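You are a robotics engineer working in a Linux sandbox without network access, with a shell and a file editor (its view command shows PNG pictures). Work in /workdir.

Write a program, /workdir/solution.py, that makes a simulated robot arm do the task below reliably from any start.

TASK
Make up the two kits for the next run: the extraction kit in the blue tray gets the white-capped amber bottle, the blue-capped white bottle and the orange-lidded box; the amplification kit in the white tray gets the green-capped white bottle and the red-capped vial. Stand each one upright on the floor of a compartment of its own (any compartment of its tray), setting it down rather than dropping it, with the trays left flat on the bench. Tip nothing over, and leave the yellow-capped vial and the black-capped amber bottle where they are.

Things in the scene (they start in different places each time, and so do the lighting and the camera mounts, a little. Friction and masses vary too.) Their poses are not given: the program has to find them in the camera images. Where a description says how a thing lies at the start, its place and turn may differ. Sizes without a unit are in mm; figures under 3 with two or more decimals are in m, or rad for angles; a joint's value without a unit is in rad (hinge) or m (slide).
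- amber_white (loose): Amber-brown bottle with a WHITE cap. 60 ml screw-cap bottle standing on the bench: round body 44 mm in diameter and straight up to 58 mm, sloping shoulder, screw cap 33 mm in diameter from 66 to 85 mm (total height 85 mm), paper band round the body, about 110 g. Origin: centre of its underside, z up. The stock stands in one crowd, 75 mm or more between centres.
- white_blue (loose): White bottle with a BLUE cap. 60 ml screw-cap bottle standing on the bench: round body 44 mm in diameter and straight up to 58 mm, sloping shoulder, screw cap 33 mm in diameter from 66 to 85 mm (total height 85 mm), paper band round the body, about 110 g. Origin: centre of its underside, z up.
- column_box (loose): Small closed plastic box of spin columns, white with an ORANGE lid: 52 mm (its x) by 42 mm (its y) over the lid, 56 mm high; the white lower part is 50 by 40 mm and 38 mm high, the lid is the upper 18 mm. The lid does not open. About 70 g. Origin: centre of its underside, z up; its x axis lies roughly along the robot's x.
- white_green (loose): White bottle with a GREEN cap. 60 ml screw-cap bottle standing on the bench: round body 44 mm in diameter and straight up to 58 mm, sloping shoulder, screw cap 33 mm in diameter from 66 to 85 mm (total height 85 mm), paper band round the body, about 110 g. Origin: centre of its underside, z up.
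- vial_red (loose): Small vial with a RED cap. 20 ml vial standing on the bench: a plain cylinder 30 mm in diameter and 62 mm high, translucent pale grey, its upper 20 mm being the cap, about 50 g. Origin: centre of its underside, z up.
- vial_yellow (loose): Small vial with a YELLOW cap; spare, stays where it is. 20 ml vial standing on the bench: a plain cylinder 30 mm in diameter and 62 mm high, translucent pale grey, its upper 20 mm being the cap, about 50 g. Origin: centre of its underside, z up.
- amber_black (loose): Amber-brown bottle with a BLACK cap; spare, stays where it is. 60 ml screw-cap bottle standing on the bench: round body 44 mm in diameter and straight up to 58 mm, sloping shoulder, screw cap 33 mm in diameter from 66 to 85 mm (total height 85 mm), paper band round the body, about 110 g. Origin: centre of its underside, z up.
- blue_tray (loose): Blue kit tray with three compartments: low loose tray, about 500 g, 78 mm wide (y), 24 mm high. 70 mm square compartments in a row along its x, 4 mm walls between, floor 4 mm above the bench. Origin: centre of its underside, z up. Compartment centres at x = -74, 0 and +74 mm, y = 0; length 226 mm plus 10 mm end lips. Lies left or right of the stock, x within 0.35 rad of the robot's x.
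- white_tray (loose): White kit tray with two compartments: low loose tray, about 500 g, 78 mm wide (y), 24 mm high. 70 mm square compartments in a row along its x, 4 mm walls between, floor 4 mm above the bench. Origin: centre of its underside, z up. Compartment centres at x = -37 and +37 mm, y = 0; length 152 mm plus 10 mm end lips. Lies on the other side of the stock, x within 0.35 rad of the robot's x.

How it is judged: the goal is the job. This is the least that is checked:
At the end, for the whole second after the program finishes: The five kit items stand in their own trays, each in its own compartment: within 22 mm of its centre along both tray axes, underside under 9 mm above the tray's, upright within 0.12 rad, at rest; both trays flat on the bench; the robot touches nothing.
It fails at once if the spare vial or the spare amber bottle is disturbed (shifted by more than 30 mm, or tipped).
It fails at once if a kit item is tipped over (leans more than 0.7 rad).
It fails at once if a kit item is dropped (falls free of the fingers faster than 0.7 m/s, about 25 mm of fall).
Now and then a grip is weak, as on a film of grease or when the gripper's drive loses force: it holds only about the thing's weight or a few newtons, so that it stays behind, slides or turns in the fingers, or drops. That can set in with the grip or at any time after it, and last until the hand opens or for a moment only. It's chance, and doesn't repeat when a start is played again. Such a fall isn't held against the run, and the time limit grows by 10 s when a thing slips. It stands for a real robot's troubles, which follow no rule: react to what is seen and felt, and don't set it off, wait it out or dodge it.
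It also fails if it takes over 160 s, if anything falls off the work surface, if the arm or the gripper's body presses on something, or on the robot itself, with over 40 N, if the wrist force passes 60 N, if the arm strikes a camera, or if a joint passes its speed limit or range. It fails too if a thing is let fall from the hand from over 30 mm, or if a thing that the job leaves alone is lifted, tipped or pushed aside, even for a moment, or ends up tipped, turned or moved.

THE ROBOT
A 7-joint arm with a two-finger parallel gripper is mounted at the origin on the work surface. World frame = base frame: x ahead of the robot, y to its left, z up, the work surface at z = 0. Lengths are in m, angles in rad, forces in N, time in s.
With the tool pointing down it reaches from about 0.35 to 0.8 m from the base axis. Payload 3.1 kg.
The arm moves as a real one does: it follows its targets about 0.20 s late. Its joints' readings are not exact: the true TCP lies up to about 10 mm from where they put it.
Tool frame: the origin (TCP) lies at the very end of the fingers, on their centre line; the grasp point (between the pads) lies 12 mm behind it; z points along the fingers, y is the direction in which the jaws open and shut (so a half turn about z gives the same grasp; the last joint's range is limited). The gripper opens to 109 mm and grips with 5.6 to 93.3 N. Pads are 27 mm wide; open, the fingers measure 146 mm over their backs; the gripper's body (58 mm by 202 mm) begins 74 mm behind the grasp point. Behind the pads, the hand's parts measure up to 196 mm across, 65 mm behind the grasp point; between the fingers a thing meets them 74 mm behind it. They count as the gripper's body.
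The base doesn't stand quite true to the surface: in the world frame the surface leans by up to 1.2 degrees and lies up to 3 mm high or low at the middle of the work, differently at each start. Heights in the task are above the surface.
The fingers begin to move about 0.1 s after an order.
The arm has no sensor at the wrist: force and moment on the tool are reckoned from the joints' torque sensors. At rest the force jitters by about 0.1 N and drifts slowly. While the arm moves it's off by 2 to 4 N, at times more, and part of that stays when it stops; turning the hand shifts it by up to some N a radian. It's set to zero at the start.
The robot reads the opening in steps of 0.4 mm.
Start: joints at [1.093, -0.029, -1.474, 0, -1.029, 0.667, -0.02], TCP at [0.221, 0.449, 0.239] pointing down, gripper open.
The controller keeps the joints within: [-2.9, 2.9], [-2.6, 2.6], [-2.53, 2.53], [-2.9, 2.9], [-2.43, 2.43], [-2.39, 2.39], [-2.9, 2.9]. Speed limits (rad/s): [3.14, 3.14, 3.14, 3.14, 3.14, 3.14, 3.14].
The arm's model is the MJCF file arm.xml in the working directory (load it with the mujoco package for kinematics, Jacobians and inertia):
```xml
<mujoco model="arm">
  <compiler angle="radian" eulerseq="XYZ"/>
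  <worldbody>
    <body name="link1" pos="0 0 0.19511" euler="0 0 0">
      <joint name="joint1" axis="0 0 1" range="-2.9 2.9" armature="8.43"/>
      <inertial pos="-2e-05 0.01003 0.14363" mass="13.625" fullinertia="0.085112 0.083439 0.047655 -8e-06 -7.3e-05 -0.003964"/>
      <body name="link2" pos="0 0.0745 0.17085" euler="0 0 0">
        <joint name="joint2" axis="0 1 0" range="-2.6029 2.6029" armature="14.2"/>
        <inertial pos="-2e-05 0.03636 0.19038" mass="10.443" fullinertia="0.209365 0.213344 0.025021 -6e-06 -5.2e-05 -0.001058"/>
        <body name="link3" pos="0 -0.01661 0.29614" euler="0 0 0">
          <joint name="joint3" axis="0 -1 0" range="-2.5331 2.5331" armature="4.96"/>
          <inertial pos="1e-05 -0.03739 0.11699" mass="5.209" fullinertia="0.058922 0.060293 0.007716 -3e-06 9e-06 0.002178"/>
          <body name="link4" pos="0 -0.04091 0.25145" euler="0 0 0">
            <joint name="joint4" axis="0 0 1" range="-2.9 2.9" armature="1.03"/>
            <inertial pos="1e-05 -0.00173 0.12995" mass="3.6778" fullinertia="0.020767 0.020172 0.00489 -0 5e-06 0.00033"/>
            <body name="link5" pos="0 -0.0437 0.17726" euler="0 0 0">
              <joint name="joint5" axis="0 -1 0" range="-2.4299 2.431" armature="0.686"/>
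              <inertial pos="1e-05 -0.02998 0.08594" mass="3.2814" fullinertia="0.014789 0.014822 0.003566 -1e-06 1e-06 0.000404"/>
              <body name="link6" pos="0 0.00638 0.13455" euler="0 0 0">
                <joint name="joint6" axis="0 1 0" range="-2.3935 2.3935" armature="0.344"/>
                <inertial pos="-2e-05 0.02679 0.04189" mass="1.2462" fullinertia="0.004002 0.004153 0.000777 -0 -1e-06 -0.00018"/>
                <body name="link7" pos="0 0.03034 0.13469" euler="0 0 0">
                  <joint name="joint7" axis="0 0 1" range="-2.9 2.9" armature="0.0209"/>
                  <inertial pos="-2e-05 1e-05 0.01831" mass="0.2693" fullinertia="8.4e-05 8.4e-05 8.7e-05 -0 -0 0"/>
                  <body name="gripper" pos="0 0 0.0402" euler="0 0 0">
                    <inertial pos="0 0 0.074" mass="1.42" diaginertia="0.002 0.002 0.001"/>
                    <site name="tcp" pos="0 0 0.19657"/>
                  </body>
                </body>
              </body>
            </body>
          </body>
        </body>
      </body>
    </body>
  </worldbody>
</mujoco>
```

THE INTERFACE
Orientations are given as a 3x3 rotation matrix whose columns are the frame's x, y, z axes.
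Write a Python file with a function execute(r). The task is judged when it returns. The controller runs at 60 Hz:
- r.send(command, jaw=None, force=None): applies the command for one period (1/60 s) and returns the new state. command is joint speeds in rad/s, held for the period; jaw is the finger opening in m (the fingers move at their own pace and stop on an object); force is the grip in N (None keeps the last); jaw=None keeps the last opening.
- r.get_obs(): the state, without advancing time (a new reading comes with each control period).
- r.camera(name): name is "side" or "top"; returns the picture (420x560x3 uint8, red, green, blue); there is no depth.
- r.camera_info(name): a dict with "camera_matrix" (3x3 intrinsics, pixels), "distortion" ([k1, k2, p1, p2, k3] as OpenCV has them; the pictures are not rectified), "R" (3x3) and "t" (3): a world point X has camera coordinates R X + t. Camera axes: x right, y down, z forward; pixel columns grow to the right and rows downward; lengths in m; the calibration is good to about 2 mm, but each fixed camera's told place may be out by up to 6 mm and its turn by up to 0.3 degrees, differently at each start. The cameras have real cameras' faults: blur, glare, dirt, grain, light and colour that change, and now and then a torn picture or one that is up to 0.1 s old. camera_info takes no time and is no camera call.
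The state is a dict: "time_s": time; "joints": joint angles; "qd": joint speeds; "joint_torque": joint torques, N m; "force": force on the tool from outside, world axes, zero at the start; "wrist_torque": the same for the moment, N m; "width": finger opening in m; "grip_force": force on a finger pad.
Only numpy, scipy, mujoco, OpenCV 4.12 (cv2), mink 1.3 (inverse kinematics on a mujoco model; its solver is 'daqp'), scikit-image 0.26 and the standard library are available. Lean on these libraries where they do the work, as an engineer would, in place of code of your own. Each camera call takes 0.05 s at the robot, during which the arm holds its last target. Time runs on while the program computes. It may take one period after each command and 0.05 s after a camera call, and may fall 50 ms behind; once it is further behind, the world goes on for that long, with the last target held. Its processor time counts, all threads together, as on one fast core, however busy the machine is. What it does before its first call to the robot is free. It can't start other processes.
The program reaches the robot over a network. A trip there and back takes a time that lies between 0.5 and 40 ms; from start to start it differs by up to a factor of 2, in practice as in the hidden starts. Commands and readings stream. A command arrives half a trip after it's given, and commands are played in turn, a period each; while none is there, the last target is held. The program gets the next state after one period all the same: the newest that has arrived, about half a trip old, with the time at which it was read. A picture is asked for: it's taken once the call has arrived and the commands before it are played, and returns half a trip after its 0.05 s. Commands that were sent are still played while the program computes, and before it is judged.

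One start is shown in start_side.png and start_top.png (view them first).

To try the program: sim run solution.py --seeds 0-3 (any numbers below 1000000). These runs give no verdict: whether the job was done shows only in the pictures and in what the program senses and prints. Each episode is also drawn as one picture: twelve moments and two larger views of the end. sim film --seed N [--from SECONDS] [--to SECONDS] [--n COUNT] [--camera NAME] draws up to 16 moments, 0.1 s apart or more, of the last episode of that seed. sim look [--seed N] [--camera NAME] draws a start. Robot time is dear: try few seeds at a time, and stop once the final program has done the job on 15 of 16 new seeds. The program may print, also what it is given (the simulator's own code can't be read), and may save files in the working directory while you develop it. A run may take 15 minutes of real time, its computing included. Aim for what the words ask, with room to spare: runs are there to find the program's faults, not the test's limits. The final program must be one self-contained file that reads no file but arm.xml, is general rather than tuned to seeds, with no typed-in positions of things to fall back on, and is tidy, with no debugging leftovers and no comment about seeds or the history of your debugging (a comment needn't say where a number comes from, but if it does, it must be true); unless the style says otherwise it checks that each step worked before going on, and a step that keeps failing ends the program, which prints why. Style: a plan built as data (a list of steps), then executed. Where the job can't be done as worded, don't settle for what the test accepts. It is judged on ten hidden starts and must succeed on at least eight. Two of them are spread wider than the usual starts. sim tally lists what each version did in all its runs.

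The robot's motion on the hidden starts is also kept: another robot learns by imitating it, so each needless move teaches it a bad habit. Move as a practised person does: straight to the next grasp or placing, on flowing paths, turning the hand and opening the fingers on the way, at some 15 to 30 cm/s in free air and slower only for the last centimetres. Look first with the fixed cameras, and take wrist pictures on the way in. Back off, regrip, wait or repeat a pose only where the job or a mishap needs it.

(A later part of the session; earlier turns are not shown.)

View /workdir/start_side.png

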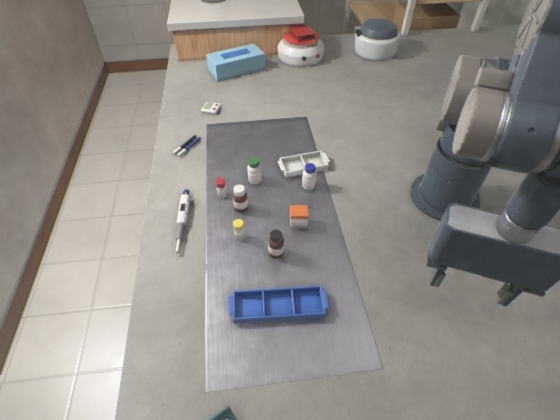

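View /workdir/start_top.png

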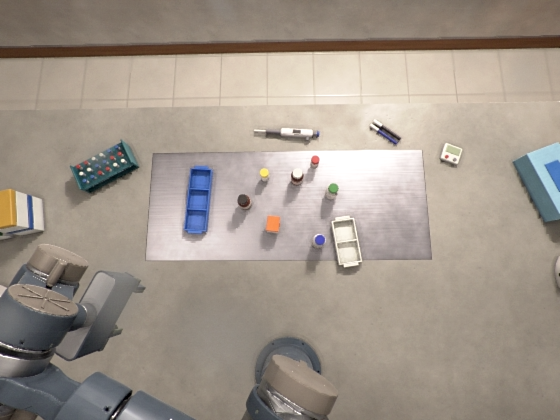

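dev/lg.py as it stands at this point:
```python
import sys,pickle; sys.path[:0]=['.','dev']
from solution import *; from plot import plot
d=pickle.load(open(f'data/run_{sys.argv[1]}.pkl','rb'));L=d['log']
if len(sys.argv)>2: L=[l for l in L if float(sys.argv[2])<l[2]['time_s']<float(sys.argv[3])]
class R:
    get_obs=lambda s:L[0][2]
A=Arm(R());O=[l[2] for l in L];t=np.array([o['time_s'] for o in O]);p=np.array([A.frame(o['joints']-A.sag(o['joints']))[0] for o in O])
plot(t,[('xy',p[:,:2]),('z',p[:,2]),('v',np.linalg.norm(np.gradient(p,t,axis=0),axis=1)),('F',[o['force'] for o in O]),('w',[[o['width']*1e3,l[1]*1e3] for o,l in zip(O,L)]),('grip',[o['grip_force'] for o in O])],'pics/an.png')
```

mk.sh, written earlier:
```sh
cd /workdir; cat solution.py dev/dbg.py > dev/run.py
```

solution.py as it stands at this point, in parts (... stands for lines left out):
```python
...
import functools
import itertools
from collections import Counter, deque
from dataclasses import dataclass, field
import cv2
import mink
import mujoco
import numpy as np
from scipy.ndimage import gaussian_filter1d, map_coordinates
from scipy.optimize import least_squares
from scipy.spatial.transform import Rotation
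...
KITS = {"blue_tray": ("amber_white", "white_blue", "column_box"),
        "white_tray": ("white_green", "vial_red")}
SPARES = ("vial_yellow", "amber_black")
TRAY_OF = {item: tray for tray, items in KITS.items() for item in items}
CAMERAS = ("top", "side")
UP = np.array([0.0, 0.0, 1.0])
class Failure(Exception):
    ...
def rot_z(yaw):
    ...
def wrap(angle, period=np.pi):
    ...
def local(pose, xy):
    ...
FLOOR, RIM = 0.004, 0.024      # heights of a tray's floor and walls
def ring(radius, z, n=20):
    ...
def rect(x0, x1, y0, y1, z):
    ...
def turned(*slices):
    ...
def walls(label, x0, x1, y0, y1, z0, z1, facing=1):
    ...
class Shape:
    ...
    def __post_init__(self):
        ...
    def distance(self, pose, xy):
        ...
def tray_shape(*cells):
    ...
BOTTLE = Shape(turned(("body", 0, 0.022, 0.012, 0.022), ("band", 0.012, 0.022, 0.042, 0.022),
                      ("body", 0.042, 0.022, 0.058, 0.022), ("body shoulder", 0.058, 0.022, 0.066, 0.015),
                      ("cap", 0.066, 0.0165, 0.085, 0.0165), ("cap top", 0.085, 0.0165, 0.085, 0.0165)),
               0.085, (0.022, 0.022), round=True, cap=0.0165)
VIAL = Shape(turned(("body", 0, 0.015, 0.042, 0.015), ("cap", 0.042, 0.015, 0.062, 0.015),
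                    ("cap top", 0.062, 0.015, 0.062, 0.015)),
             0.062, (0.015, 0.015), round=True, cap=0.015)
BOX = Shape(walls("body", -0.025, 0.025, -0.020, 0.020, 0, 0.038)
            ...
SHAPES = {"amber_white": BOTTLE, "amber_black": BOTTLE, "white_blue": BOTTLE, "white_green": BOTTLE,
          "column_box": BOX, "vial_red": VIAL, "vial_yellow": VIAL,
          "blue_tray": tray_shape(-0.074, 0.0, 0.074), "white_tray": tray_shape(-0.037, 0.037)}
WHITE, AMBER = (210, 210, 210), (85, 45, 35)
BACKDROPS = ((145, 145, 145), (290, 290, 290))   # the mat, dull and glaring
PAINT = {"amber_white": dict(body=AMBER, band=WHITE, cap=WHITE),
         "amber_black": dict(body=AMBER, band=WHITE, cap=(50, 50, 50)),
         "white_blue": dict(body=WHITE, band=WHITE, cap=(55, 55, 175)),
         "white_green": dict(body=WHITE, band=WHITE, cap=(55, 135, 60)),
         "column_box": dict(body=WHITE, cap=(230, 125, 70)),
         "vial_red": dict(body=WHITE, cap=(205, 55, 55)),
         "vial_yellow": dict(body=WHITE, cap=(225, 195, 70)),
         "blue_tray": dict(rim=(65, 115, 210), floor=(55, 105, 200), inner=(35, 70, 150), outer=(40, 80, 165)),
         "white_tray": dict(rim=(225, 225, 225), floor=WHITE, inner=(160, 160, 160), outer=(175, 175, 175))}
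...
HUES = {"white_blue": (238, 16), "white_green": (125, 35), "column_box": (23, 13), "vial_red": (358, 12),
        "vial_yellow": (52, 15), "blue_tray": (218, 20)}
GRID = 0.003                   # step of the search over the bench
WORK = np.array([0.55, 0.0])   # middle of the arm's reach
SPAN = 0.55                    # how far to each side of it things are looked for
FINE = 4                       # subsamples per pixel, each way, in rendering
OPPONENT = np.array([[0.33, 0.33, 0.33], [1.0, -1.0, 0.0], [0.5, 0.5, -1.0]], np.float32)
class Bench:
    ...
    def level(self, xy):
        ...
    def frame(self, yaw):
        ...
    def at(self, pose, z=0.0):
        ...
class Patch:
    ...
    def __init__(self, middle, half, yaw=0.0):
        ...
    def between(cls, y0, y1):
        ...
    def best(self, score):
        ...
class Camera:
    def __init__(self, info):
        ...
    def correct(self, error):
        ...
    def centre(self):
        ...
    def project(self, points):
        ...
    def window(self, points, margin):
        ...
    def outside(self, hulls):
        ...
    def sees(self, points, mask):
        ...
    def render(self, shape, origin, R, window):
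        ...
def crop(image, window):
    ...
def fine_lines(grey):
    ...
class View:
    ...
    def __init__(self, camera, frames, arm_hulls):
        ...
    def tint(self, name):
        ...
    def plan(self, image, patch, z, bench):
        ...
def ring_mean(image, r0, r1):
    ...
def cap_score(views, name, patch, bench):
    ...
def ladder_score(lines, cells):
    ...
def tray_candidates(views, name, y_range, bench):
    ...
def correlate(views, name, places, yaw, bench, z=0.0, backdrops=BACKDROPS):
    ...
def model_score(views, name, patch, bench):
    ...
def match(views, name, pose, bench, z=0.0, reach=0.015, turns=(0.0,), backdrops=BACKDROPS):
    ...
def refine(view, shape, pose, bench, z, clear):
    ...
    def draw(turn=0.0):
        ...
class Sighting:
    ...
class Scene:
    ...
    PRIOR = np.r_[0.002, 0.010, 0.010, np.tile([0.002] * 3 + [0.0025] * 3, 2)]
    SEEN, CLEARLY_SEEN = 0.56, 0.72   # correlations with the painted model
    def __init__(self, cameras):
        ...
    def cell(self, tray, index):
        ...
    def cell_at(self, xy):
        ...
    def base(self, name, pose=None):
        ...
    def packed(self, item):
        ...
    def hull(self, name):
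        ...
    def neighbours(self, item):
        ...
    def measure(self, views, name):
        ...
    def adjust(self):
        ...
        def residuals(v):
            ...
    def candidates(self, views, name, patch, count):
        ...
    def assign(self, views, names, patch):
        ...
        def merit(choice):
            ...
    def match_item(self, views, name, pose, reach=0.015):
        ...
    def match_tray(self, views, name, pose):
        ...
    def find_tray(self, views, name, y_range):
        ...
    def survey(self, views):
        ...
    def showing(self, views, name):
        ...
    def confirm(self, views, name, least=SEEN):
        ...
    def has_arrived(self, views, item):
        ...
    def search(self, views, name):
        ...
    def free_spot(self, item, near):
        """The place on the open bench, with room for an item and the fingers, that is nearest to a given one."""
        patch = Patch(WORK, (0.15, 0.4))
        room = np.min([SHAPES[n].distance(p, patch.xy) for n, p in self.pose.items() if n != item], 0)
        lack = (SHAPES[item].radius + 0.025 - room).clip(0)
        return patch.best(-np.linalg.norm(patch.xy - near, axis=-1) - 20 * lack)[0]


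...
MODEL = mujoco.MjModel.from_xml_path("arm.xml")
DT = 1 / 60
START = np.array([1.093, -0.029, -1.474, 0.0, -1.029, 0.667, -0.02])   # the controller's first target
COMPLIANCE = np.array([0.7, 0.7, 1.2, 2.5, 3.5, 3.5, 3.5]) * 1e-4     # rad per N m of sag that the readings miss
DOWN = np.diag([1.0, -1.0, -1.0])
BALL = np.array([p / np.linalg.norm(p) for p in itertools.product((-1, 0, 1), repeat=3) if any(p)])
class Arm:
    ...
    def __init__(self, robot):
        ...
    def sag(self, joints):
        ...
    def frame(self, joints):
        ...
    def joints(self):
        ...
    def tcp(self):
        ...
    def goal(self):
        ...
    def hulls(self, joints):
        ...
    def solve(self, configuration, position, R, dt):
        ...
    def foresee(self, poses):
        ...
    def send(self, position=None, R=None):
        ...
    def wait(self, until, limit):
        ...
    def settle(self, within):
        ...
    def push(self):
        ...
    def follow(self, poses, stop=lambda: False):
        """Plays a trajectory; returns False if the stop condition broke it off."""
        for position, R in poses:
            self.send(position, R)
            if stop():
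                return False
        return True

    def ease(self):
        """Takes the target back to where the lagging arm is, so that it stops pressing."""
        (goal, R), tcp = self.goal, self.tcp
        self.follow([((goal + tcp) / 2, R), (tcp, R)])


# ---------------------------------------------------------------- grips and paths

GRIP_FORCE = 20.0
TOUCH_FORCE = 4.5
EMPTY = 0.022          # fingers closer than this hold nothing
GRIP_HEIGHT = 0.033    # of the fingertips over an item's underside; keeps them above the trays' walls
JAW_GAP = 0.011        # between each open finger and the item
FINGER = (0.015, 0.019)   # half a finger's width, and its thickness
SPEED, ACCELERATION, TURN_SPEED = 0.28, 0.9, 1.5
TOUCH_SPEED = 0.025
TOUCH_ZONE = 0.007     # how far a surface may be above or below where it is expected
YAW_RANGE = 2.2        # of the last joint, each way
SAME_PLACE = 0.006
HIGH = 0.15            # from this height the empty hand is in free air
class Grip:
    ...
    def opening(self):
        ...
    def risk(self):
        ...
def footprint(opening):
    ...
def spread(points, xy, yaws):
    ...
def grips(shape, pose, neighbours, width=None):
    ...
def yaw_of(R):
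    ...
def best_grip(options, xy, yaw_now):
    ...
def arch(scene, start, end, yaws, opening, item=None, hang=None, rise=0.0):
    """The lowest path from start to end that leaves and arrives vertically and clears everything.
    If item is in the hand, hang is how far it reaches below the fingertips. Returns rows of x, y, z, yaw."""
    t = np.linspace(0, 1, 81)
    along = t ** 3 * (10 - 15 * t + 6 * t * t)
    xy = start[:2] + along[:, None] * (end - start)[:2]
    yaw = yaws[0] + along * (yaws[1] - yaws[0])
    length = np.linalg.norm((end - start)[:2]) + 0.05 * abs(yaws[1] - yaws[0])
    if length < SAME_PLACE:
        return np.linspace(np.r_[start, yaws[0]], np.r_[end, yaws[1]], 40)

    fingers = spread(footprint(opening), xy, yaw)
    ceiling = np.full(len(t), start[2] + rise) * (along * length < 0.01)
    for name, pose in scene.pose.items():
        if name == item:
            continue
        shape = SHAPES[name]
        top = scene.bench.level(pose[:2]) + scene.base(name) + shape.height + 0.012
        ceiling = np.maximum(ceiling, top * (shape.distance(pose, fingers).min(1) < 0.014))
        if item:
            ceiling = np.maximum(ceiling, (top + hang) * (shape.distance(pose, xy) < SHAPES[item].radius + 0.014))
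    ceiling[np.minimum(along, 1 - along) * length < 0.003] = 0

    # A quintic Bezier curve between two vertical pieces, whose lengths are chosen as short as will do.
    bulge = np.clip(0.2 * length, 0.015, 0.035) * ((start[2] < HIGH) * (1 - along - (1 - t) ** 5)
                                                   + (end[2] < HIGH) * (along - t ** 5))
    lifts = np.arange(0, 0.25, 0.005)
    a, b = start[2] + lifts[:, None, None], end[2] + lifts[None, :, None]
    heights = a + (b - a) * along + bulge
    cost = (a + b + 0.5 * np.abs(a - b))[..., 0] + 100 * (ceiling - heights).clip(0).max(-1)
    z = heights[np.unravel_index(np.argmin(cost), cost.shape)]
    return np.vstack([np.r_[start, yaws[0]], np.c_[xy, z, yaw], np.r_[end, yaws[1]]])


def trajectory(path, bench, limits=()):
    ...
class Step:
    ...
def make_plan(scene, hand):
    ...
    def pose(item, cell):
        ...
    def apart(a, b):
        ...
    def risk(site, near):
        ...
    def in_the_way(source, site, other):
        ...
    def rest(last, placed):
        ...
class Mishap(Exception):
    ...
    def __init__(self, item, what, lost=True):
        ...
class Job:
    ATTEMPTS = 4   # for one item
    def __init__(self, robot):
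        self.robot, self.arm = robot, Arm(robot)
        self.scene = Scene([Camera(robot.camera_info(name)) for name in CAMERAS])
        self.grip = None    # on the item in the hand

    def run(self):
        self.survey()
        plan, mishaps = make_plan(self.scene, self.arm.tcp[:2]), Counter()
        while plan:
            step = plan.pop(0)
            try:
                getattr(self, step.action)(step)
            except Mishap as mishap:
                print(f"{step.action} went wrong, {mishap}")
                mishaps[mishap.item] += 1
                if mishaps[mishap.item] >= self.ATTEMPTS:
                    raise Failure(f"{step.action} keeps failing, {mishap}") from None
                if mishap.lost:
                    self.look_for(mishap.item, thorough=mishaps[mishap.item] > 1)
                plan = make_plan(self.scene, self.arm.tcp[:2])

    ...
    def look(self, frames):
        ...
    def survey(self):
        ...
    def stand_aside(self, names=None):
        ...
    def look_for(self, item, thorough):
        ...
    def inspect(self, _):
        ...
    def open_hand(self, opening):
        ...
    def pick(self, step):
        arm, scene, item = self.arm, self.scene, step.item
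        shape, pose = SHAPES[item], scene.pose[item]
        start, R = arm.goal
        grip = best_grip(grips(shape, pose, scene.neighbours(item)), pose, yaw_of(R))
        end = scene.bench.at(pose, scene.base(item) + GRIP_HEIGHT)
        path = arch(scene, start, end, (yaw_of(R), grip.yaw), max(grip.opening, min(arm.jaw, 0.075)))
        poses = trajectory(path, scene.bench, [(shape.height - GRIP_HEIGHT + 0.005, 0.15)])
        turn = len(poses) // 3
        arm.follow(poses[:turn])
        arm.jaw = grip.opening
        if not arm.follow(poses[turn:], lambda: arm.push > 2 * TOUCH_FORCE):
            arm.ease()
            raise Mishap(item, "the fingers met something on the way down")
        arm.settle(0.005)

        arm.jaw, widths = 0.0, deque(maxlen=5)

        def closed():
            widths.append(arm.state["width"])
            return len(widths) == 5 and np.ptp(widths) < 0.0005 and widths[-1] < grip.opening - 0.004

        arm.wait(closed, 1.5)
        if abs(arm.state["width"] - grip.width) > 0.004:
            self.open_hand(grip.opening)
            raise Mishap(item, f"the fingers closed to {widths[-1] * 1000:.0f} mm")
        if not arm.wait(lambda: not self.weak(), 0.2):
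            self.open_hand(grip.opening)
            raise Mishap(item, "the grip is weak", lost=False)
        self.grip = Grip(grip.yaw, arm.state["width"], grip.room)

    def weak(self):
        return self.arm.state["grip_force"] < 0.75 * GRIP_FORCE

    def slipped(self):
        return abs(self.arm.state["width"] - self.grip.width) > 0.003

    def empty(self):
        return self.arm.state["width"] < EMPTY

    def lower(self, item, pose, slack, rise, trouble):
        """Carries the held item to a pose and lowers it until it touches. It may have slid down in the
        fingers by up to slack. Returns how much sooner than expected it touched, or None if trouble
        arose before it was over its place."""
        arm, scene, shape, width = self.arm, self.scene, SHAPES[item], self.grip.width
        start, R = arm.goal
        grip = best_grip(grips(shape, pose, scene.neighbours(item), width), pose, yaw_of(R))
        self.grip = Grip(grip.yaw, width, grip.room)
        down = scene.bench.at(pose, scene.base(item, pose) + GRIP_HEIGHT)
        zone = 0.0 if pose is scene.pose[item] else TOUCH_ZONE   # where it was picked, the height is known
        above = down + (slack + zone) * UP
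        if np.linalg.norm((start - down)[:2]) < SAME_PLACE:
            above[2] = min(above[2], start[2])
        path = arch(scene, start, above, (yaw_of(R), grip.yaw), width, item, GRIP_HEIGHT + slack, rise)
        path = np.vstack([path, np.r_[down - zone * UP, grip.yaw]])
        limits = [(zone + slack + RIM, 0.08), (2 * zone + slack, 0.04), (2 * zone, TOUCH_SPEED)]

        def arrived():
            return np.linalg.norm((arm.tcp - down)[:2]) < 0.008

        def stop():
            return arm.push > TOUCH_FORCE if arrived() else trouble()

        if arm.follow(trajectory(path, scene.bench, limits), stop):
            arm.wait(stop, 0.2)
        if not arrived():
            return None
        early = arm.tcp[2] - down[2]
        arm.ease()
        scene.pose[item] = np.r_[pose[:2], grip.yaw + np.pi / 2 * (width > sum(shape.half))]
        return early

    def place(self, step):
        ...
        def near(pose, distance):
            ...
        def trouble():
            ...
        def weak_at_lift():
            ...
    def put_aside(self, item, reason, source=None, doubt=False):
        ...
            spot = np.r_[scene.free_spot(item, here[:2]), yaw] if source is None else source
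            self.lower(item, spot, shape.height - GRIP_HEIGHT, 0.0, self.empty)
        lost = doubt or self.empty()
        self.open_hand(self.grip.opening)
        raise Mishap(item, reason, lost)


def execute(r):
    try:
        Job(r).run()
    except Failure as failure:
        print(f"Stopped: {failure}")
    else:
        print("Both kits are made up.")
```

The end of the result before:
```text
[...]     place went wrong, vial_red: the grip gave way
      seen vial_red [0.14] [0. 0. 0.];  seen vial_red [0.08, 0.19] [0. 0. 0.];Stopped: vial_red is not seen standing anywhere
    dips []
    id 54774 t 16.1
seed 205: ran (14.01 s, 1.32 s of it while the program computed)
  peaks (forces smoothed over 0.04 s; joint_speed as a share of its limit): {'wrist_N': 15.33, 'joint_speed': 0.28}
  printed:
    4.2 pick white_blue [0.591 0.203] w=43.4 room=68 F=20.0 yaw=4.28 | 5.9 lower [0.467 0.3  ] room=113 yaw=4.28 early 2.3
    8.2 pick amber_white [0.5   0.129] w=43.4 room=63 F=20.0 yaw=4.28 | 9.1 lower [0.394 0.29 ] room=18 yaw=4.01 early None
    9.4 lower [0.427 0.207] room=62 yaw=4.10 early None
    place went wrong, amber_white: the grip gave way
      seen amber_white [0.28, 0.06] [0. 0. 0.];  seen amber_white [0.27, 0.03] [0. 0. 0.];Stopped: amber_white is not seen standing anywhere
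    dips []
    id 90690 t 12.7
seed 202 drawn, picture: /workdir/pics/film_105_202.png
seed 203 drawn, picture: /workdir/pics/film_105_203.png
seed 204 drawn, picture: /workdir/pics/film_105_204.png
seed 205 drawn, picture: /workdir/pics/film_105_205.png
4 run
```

```bash
cd /workdir; sim film --seed 203 --from 5.6 --to 8.3 --n 16; cp pics/part_*_203.png pics/z.png; python dev/lg.py 97494 34.5 43; cp pics/an.png pics/a1.png;python dev/lg.py 97494 3 12; cp pics/an.png pics/a2.png; python dev/lg.py 54774 8.8 13; python -c "
import cv2,numpy as np
cv2.imwrite('pics/an.png',np.hstack([cv2.resize(cv2.imread(f'pics/{n}.png'),(800,1380),interpolation=cv2.INTER_AREA) for n in ('a1','a2','an')]))
cv2.imwrite('pics/a1.png',np.vstack([cv2.imread(f'pics/film_105_{n}.png')[675:] for n in (204,205)]))"; ls data/run*
```

View /workdir/pics/z.png

View /workdir/pics/an.png

View /workdir/pics/a1.png

```text
picture: /workdir/pics/part_1_203.png
data/run_23407.pkl
data/run_31847.pkl
data/run_46501.pkl
data/run_50989.pkl
data/run_54774.pkl
data/run_59139.pkl
data/run_90690.pkl
data/run_97494.pkl
```

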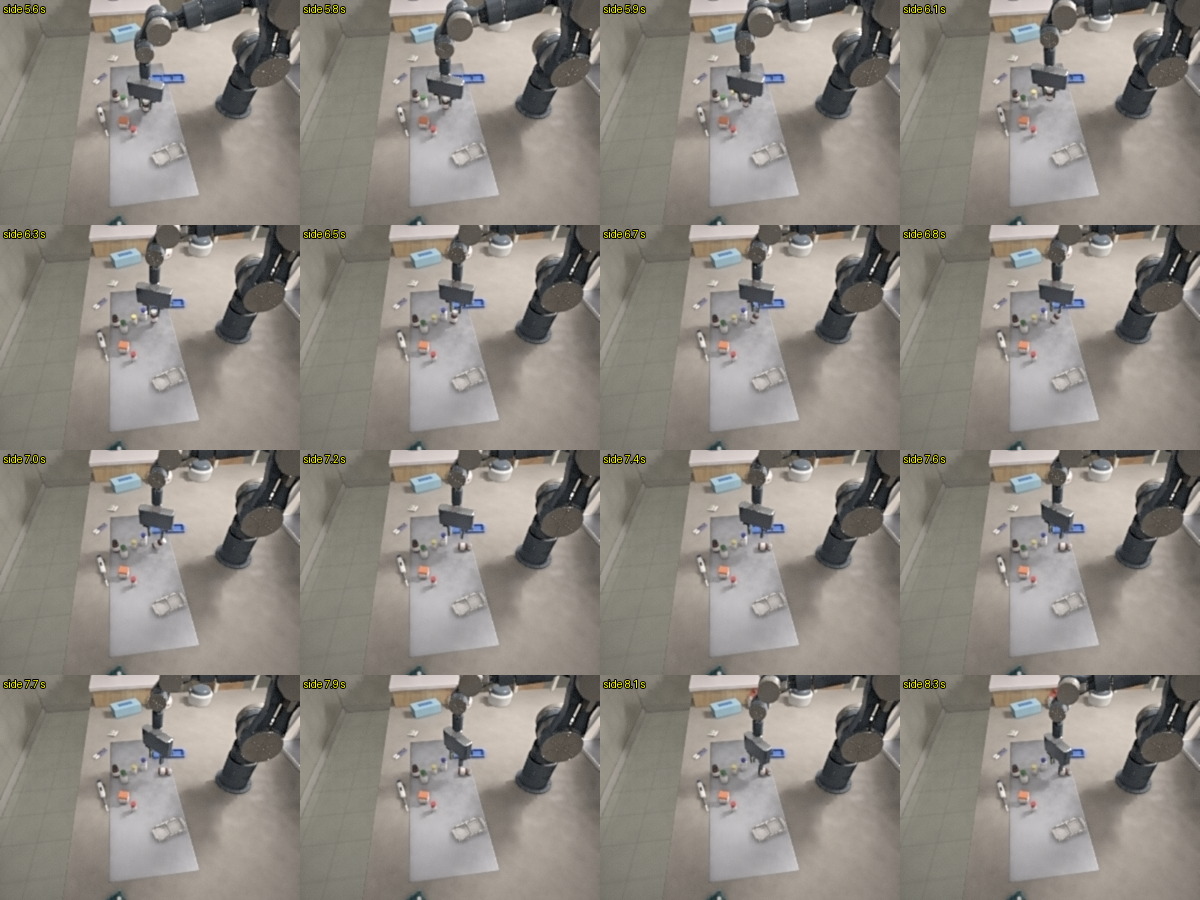

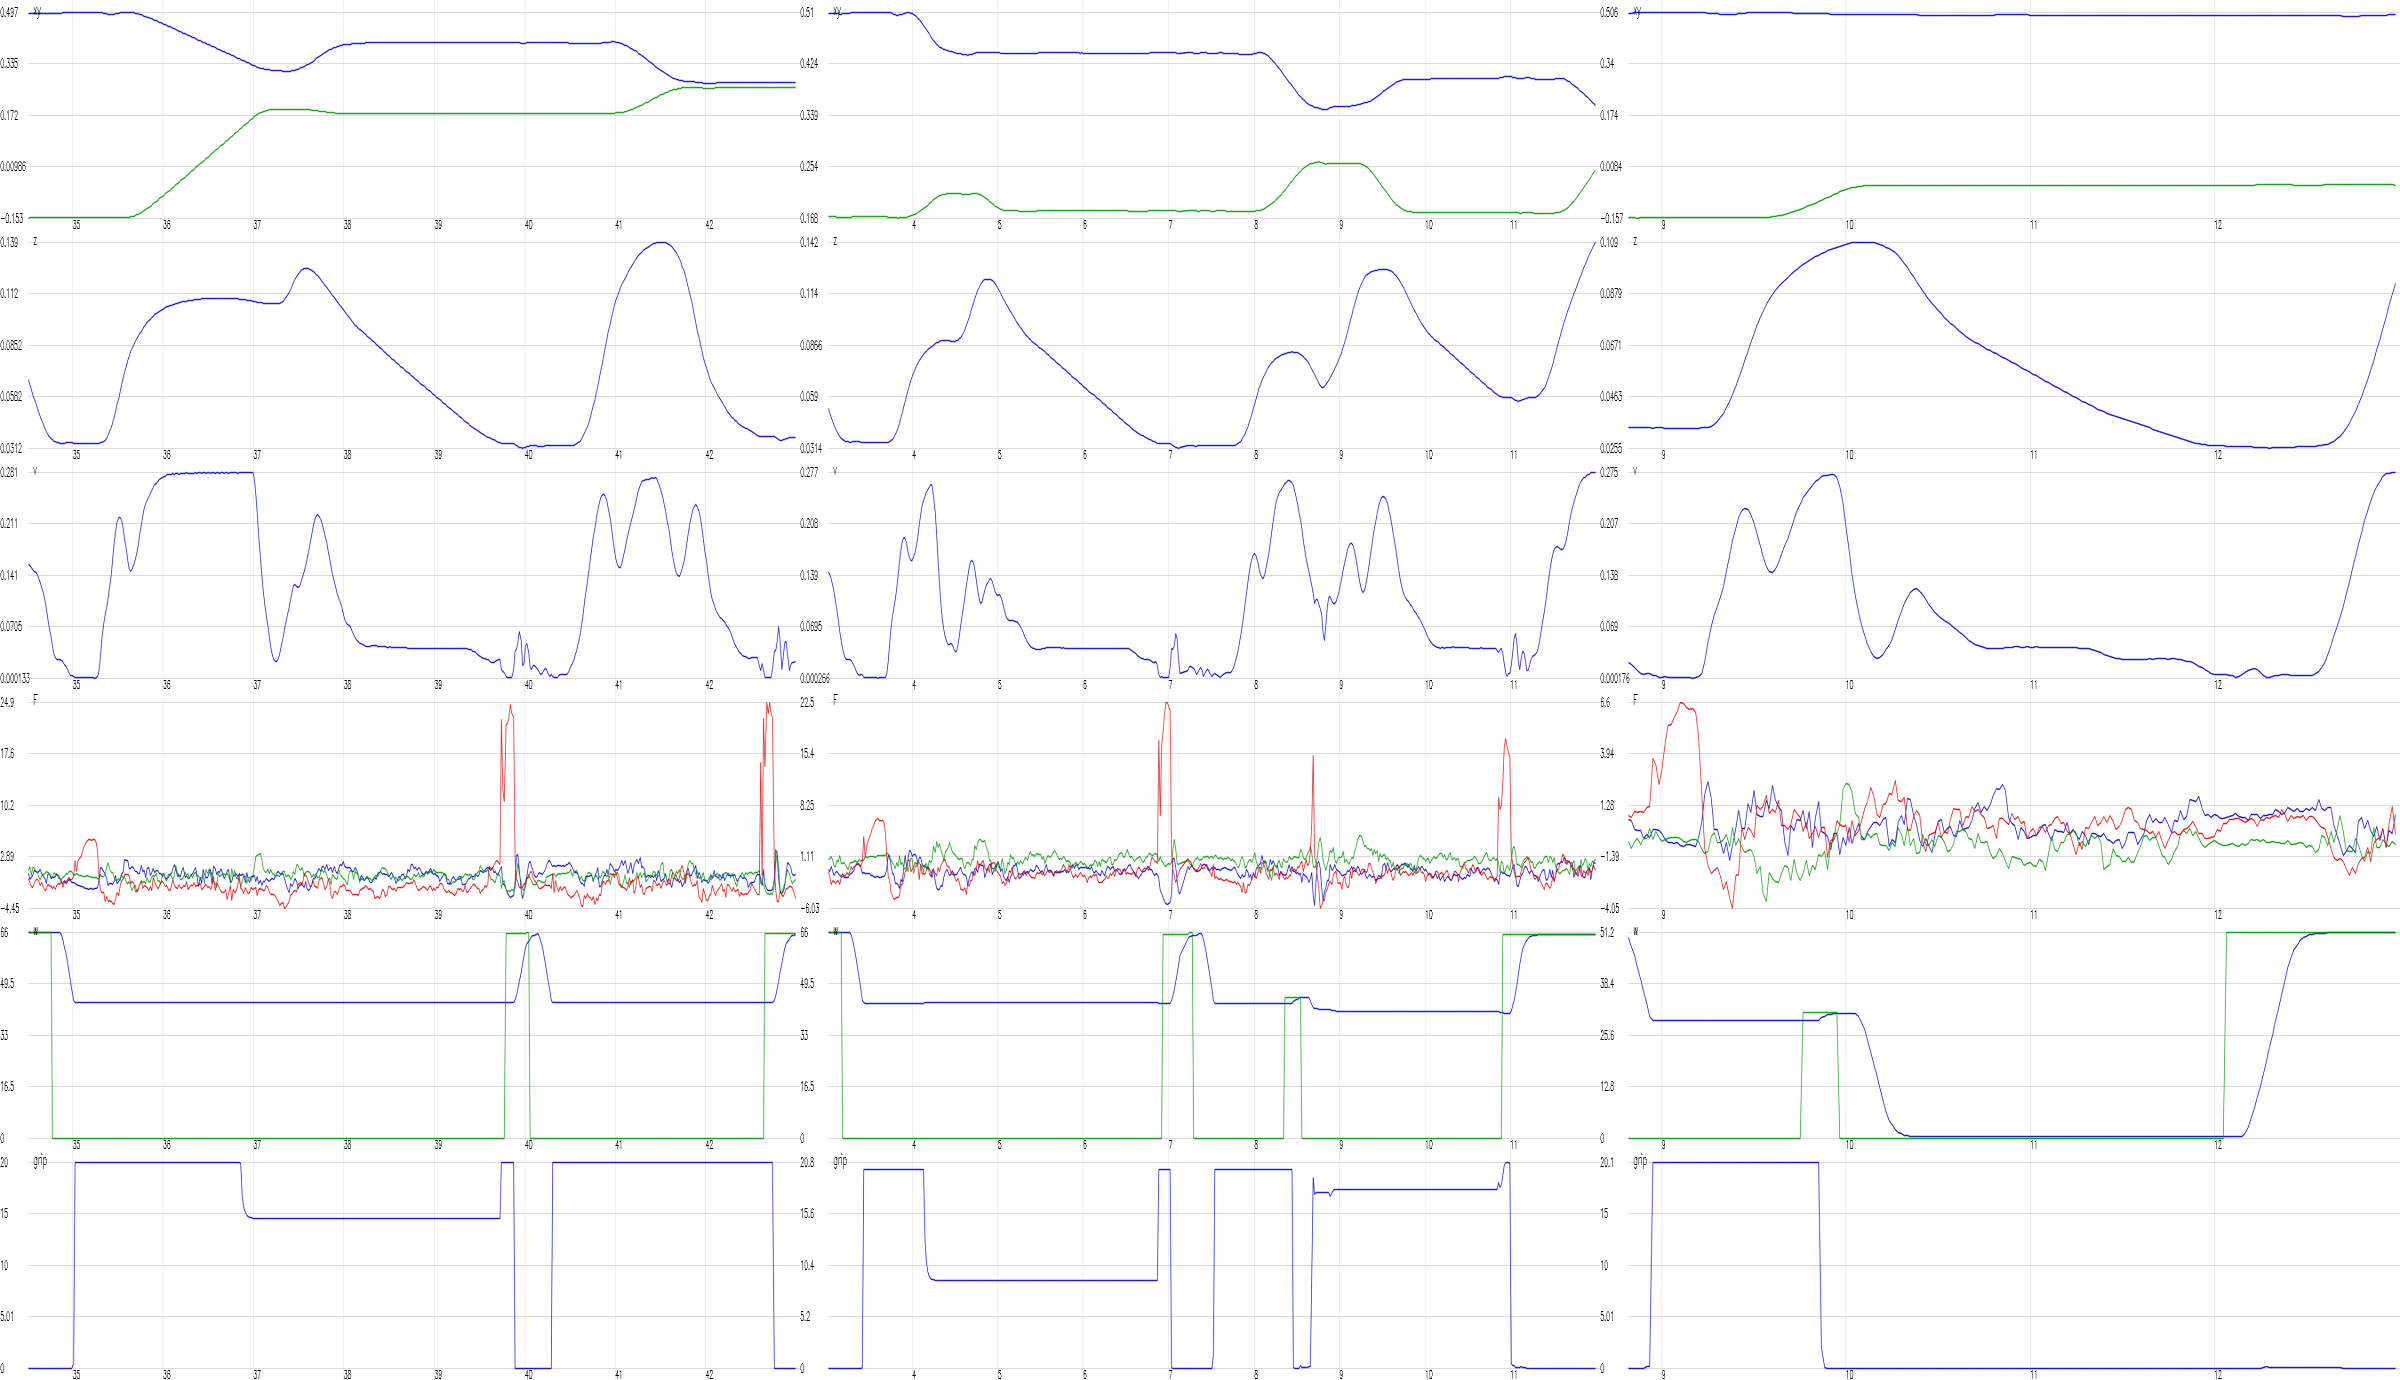

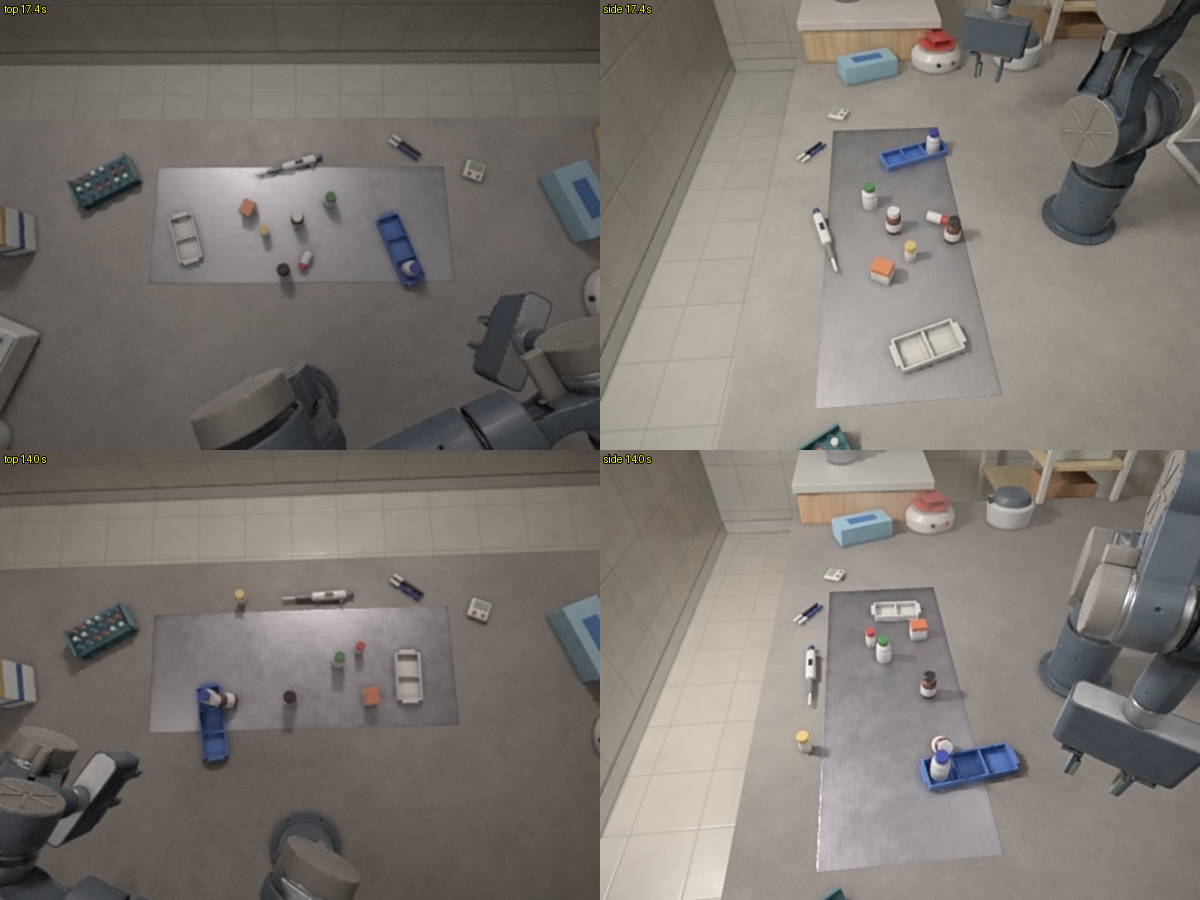

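```bash
cd /workdir; python - <<'E'
s=open('solution.py').read()
def rep(a,b):
    global s
    assert s.count(a)==1,(s.count(a),a); s=s.replace(a,b)
def between(a,b,new):
    global s
    i=s.index(a);j=s.index(b,i); s=s[:i]+new+s[j:]
between('    def ease(self)','# ------','''    def ease(self):
        """Ends a descent by taking the target back to where the lagging arm is, so that it stops pressing."""
        (goal, R), tcp = self.goal, self.tcp
        if goal[2] < tcp[2]:
            self.follow([((goal + tcp) / 2, R), (tcp, R)])


''')
rep("patch = Patch(WORK, (0.15, 0.4))","patch = Patch(WORK - [0.05, 0], (0.18, 0.4))")
rep('''    bulge = np.clip(0.2 * length, 0.015, 0.035) * ((start[2] < HIGH) * (1 - along - (1 - t) ** 5)
                                                   + (end[2] < HIGH) * (along - t ** 5))
''','''    takes_off = start[2] - scene.bench.level(start[:2]) < GRIP_HEIGHT + RIM
    bulge = takes_off * (1 - along - (1 - t) ** 5) + (end[2] < HIGH) * (along - t ** 5)
    bulge *= np.clip(0.2 * length, 0.015, 0.035)
''')
rep("        self.grip = None    # on the item in the hand\n","        self.grip = None    # on the item in the hand\n        self.mishaps = Counter()\n")
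rep("plan, mishaps = make_plan(self.scene, self.arm.tcp[:2]), Counter()","plan = make_plan(self.scene, self.arm.tcp[:2])")
s=s.replace(" mishaps[mishap.item]"," self.mishaps[mishap.item]").replace("thorough=mishaps[","thorough=self.mishaps[")
rep('''        poses = trajectory(path, scene.bench, [(shape.height - GRIP_HEIGHT + 0.005, 0.15)])
''','''        speed = 0.06 if self.mishaps[item] else 0.15   # once the fingers are down to the item's top
        poses = trajectory(path, scene.bench, [(shape.height - GRIP_HEIGHT + 0.005, speed)])
''')
rep('''    def weak(self):
        return self.arm.state["grip_force"] < 0.75 * GRIP_FORCE
''','''    def weak(self):
        return self.arm.state["grip_force"] < 0.8 * GRIP_FORCE
''')
between('    def lower(self','def execute','''    def lower(self, item, pose, slack=0.0, rise=0.0, trouble=lambda: False):
        """Carries the held item to a pose and lowers it until it touches. It may have slid down in the
        fingers by up to slack. Returns how much sooner than expected it touched, or None if it was lost,
        or if trouble arose before it was over its place."""
        arm, scene, shape, width = self.arm, self.scene, SHAPES[item], self.grip.width
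        start, R = arm.goal
        grip = best_grip(grips(shape, pose, scene.neighbours(item), width), pose, yaw_of(R))
        self.grip = Grip(grip.yaw, width, grip.room)
        down = scene.bench.at(pose, scene.base(item, pose) + GRIP_HEIGHT)
        zone = 0.0 if pose is scene.pose[item] else TOUCH_ZONE   # where it was picked, the height is known
        above = down + (slack + zone) * UP
        if np.linalg.norm((start - down)[:2]) < SAME_PLACE:
            above[2] = min(above[2], start[2])
        path = arch(scene, start, above, (yaw_of(R), grip.yaw), width, item, GRIP_HEIGHT + slack, rise)
        path = np.vstack([path, np.r_[down - zone * UP, grip.yaw]])
        limits = [(zone + slack + RIM, 0.08), (2 * zone + slack, 0.035 if self.slipped() else 0.05),
                  (2 * zone, TOUCH_SPEED)]

        def arrived():
            return np.linalg.norm((arm.tcp - down)[:2]) < 0.008

        def touched():
            return arm.push > TOUCH_FORCE

        def stop():
            return self.empty() or (touched() if arrived() else trouble())

        if arm.follow(trajectory(path, scene.bench, limits), stop):
            arm.wait(stop, 0.2)
        if self.empty():
            arm.ease()
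        if self.empty() or not arrived():
            return None
        early = arm.tcp[2] - down[2]
        arm.ease()
        if early > TOUCH_ZONE and not arm.wait(touched, 0.05):   # a jolt, not a support: never let go in the air
            return self.lower(item, pose, max(slack, early), trouble=trouble)
        scene.pose[item] = np.r_[pose[:2], grip.yaw + np.pi / 2 * (width > sum(shape.half))]
        return early

    def place(self, step):
        arm, scene, item = self.arm, self.scene, step.item
        source, cell = scene.pose[item], scene.cell(*step.cell)

        def near(pose, distance=SAME_PLACE):
            return np.linalg.norm(arm.goal[0][:2] - pose[:2]) < distance

        def trouble():
            """A weak grip ends the trip, unless the compartment is about the nearest place to set down."""
            return self.slipped() or (self.weak() and (near(source) or not near(cell, 0.09)))

        early = self.lower(item, cell, rise=0.035, trouble=trouble)
        if early is None and not near(source):
            arm.wait(lambda: not self.weak(), 0.15)   # the lagging arm is still braking
            if not trouble():
                early = self.lower(item, cell, slack=0.015, trouble=trouble)
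        if early is None:
            self.put_aside(item, "the grip gave way", source if near(source) else None)
        if early > RIM - FLOOR - TOUCH_ZONE:
            self.put_aside(item, "it touched down too high")
        self.open_hand(self.grip.opening)

    def put_aside(self, item, reason, spot=None):
        """Gets an item that is no longer held properly out of the hand, on a given spot or else on the
        nearest open bench, and reports the mishap."""
        arm, scene, shape, early = self.arm, self.scene, SHAPES[item], None
        if self.slipped():
            arm.wait(self.empty, 0.15)
        if not self.empty():
            here, R = arm.goal
            if spot is None:
                spot = np.r_[scene.free_spot(item, here[:2]), yaw_of(R) + np.pi / 2 * (self.grip.width > sum(shape.half))]
            early = self.lower(item, spot, slack=shape.height - GRIP_HEIGHT if self.slipped() else 0.025)
        stood_well = early is not None and early < 0.012 and not self.slipped()
        self.open_hand(self.grip.opening)
        raise Mishap(item, reason, lost=not stood_well)


''')
open('solution.py','w').write(s)
s=open('dev/drop.py').read();h=s[s.index('# test harness'):]
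open('dev/harness.py','w').write('''
# test harness: loosens the jaws for a moment, part-way through some carries
_pl=Job.place; _st={'n':0,'k':None}
def _place(s,step):
    _st['n']+=1;_st['k']=None
    if _st['n'] in PLAN: _st['k']=0;_st['w']=s.arm.state['width'];_st['p']=PLAN[_st['n']]
    return _pl(s,step)
Job.place=_place
_sd=_Rec.send
def _send(s,c,jaw=None,force=None):
    if _st['k'] is not None:
        _st['k']+=1
        if _st['p'][0]<=_st['k']<sum(_st['p']): jaw=_st['w']+.001
    return _sd(s,c,jaw,force)
_Rec.send=_send
''')
E
sh dev/mk.sh; (cat dev/run.py dev/harness.py; echo "PLAN={1:(18,8),3:(45,3),5:(60,4)}") > dev/drop.py; python dev/fake.py 0 && sim run dev/drop.py --seeds 203-206
```

```text
0 T 26.0 vmax 1.76 rooms [60, 99, 91, 99, 16, 17, 83, 36, 42, 17] slow [2.85] zmax 0.147 q7 2.2
seed 203: ran (33.09 s, 0.93 s of it while the program computed)
  peaks (forces smoothed over 0.04 s; joint_speed as a share of its limit): {'wrist_N': 24.62, 'joint_speed': 0.33}
  printed:
    4.2 pick amber_white [ 0.54  -0.029] w=43.8 room=63 F=20.0 yaw=4.28 | 4.7 lower [ 0.357 -0.289] room=157 yaw=4.28 early None
    5.0 lower [ 0.53  -0.042] room=55 yaw=4.28 early 42.8
    place went wrong, amber_white: the grip gave way
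      seen amber_white [0.79] [16.  0.  0.];8.2 pick amber_white [ 0.546 -0.042] w=43.4 room=50 F=20.0 yaw=4.28 | 10.7 lower [ 0.357 -0.289] room=157 yaw=4.28 early 1.4
    13.2 pick white_blue [ 0.537 -0.172] w=43.4 room=26 F=20.0 yaw=4.28 | 15.0 lower [ 0.43  -0.295] room=16 yaw=3.84 early 2.2
    18.0 pick white_green [ 0.669 -0.081] w=43.4 room=17 F=20.0 yaw=3.05 | 20.6 lower [0.42  0.278] room=196 yaw=3.05 early 5.0
    23.0 pick vial_red [0.625 0.144] w=29.4 room=18 F=20.0 yaw=3.05 | 24.8 lower [0.491 0.302] room=31 yaw=3.05 early 5.1
    27.3 pick column_box [0.674 0.072] w=42.0 room=137 F=20.0 yaw=2.88 | 30.6 lower [ 0.283 -0.283] room=37 yaw=3.06 early 4.4
      seen amber_white [0.8] [-2.  2.  0.];  seen white_blue [0.7] [-2.  0.  0.];  seen column_box [0.84] [-2. -2.  0.];  seen white_green [0.88] [0. 4. 0.];  seen vial_red [0.94] [0. 6. 0.];Both kits are made up.
    dips [(4.0, 0.0), (14.0, 0.5), (24.1, 0.0)]
    id 23407 t 31.8
seed 204: ran (50.28 s, 1.66 s of it while the program computed)
  peaks (forces smoothed over 0.04 s; joint_speed as a share of its limit): {'wrist_N': 33.01, 'joint_speed': 0.28}
  printed:
    4.3 pick white_blue [ 0.46 -0.04] w=43.1 room=42 F=20.0 yaw=4.28 | 4.7 lower [ 0.4   -0.349] room=188 yaw=4.28 early None
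    6.8 lower [ 0.4   -0.349] room=188 yaw=4.28 early 15.0
    8.4 lower [ 0.374 -0.267] room=126 yaw=4.28 early 14.9
    place went wrong, white_blue: it touched down too high
      seen white_blue [0.62] [0. 0. 0.];  seen white_blue [0.88, 0.61] [2. 0. 0.];  seen column_box [0.82, 0.95] [0. 0. 0.];  seen white_green [0.83, 0.87] [ 0. -2.  0.];  seen vial_yellow [0.88, 0.93] [ 0. -2.  0.];  seen vial_red [0.94, 0.95] [-2. -2.  0.];  seen amber_white [0.66, 0.86] [ 0. -2.  0.];  seen amber_black [0.9, 0.82] [0. 0. 0.];14.4 pick white_blue [ 0.376 -0.266] w=43.4 room=128 F=20.0 yaw=4.19 | 14.5 lower [ 0.4   -0.348] room=187 yaw=4.19 early None
    15.0 lower [ 0.376 -0.266] room=128 yaw=4.19 early 1.3
    place went wrong, white_blue: the grip gave way
    15.7 pick white_blue [ 0.376 -0.266] w=43.1 room=128 F=20.0 yaw=4.19 | 17.1 lower [ 0.4   -0.348] room=187 yaw=4.19 early 3.8
    19.5 pick vial_red [ 0.502 -0.157] w=29.1 room=84 F=20.0 yaw=4.19 | 22.8 lower [0.474 0.37 ] room=153 yaw=4.19 early 0.3
    25.1 pick column_box [0.602 0.175] w=51.9 room=55 F=20.0 yaw=4.24 | 26.1 lower [ 0.47  -0.323] room=37 yaw=3.48 early None
    place went wrong, column_box: the grip gave way
      seen column_box [0.33] [0. 0. 0.];  seen column_box [0.04, 0.26] [0. 0. 0.];  seen white_green [0.83, 0.88] [ 0. -2.  0.];  seen white_blue [0.78, 0.65] [ 4. -2.  0.];  seen vial_yellow [0.88, 0.93] [ 0. -2.  0.];  seen vial_red [0.92, 0.93] [ 4. -2.  0.];  seen amber_white [0.67, 0.49] [ 2. -4.  0.];  seen amber_black [0.89, 0.82] [0. 0. 0.];33.8 pick column_box [0.571 0.055] w=51.9 room=10 F=20.0 yaw=4.62 | 36.9 lower [ 0.47  -0.323] room=35 yaw=3.48 early 0.5
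    39.7 pick amber_white [0.563 0.008] w=43.4 room=48 F=20.0 yaw=3.49 | 42.0 lower [ 0.54  -0.299] room=38 yaw=3.49 early 1.3
    44.5 pick white_green [ 0.628 -0.096] w=43.1 room=153 F=20.0 yaw=3.49 | 47.5 lower [0.545 0.391] room=39 yaw=3.49 early 0.6
      seen amber_white [0.74] [ 2. -4.  0.];  seen white_blue [0.78] [ 2. -2.  0.];  seen column_box [0.93] [ 8. -4.  0.];  seen white_green [0.82] [ 4. -4.  0.];  seen vial_red [0.93] [2. 2. 0.];Both kits are made up.
    dips [(4.0, 0.0), (14.5, 3.5), (16.6, 0.1), (26.1, 0.0)]
    id 54774 t 48.9
seed 205: ran (34.66 s, 0.77 s of it while the program computed)
  peaks (forces smoothed over 0.04 s; joint_speed as a share of its limit): {'wrist_N': 28.45, 'joint_speed': 0.35}
  printed:
    3.7 pick white_blue [0.591 0.203] w=43.4 room=68 F=20.0 yaw=4.28 | 3.7 lower [0.467 0.3  ] room=113 yaw=4.28 early None
    4.1 lower [0.591 0.203] room=68 yaw=4.28 early 0.4
    place went wrong, white_blue: the grip gave way
    4.8 pick white_blue [0.591 0.203] w=43.1 room=68 F=20.0 yaw=4.28 | 6.6 lower [0.467 0.3  ] room=113 yaw=4.28 early 0.6
    8.9 pick amber_white [0.5   0.129] w=43.4 room=63 F=20.0 yaw=4.28 | 10.6 lower [0.394 0.29 ] room=18 yaw=4.01 early 7.5
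    13.9 pick white_green [ 0.578 -0.12 ] w=43.1 room=18 F=20.0 yaw=4.28 | 15.9 lower [ 0.486 -0.342] room=67 yaw=4.28 early 1.9
    18.3 pick vial_red [ 0.617 -0.189] w=29.4 room=88 F=20.0 yaw=4.28 | 19.7 lower [ 0.56  -0.343] room=15 yaw=3.93 early 15.1
    21.4 lower [ 0.56  -0.264] room=33 yaw=3.93 early 15.1
    place went wrong, vial_red: it touched down too high
      seen vial_red [0.87] [ 2. -2.  0.];24.1 pick vial_red [ 0.562 -0.266] w=29.4 room=35 F=20.0 yaw=3.93 | 24.3 lower [ 0.56  -0.343] room=15 yaw=3.93 early None
    24.7 lower [ 0.562 -0.266] room=35 yaw=3.93 early 1.3
    place went wrong, vial_red: the grip gave way
    25.3 pick vial_red [ 0.562 -0.266] w=29.4 room=35 F=20.0 yaw=3.93 | 26.8 lower [ 0.56  -0.343] room=15 yaw=3.93 early 3.1
    29.0 pick column_box [ 0.458 -0.217] w=42.0 room=53 F=20.0 yaw=3.20 | 32.0 lower [0.32 0.28] room=37 yaw=3.28 early 1.8
      seen amber_white [0.68] [ 2. -4.  0.];  seen white_blue [0.74] [ 2. -2.  0.];  seen column_box [0.88] [ 0.  -4.  -0.3];  seen white_green [0.83] [ 4. -2.  0.];  seen vial_red [0.92] [ 4. -2.  0.];Both kits are made up.
    dips [(3.3, 0.0), (3.8, 2.1), (9.8, 0.0), (19.4, 0.0), (24.3, 1.9), (26.5, 4.1)]
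    id 90690 t 33.4
seed 206: ran (39.72 s, 0.92 s of it while the program computed)
  peaks (forces smoothed over 0.04 s; joint_speed as a share of its limit): {'wrist_N': 31.6, 'joint_speed': 0.35}
  printed:
    3.8 pick column_box [0.542 0.087] w=42.0 room=16 F=20.0 yaw=3.83 | 4.2 lower [ 0.614 -0.169] room=107 yaw=4.55 early None
    4.4 lower [0.542 0.087] room=16 yaw=3.83 early 57.5
    place went wrong, column_box: the grip gave way
      seen column_box [0.91] [ -4. -18.   0.];7.4 pick column_box [0.538 0.069] w=42.0 room=19 F=20.0 yaw=3.83 | 10.1 lower [ 0.614 -0.169] room=107 yaw=4.55 early -3.3
    12.5 pick white_green [0.501 0.003] w=43.1 room=26 F=20.0 yaw=4.54 | 13.3 lower [0.321 0.356] room=189 yaw=4.54 early None
    15.4 lower [0.321 0.356] room=189 yaw=4.54 early 7.2
    18.1 pick amber_white [0.497 0.164] w=43.4 room=76 F=20.0 yaw=4.54 | 20.7 lower [ 0.541 -0.157] room=19 yaw=3.49 early -1.3
    22.9 pick vial_red [0.595 0.006] w=29.4 room=92 F=20.0 yaw=3.49 | 24.0 lower [0.393 0.339] room=25 yaw=3.49 early None
    25.7 lower [0.393 0.339] room=25 yaw=3.49 early 14.1
    27.3 lower [0.38  0.261] room=43 yaw=3.49 early 13.3
    place went wrong, vial_red: it touched down too high
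      seen vial_red [0.92] [ 0. -2.  0.];30.1 pick vial_red [0.38  0.259] w=29.4 room=45 F=20.0 yaw=3.49 | 31.6 lower [0.393 0.339] room=25 yaw=3.49 early 1.2
    34.5 pick white_blue [0.66  0.147] w=43.4 room=80 F=20.0 yaw=3.49 | 36.9 lower [ 0.687 -0.182] room=19 yaw=3.49 early -1.6
      seen amber_white [0.66] [-2. -4.  0.];  seen white_blue [0.56] [-2. -6.  0.];  seen column_box [0.89] [-2. -2.  0.];  seen white_green [0.84] [ 0. -2.  0.];  seen vial_red [0.93] [2. 0. 0.];Both kits are made up.
    dips [(3.5, 0.0), (13.3, 0.0), (24.0, 0.0)]
    id 59139 t 38.4
seed 203 drawn, picture: /workdir/pics/film_109_203.png
seed 204 drawn, picture: /workdir/pics/film_109_204.png
seed 205 drawn, picture: /workdir/pics/film_109_205.png
seed 206 drawn, picture: /workdir/pics/film_109_206.png
4 run
```

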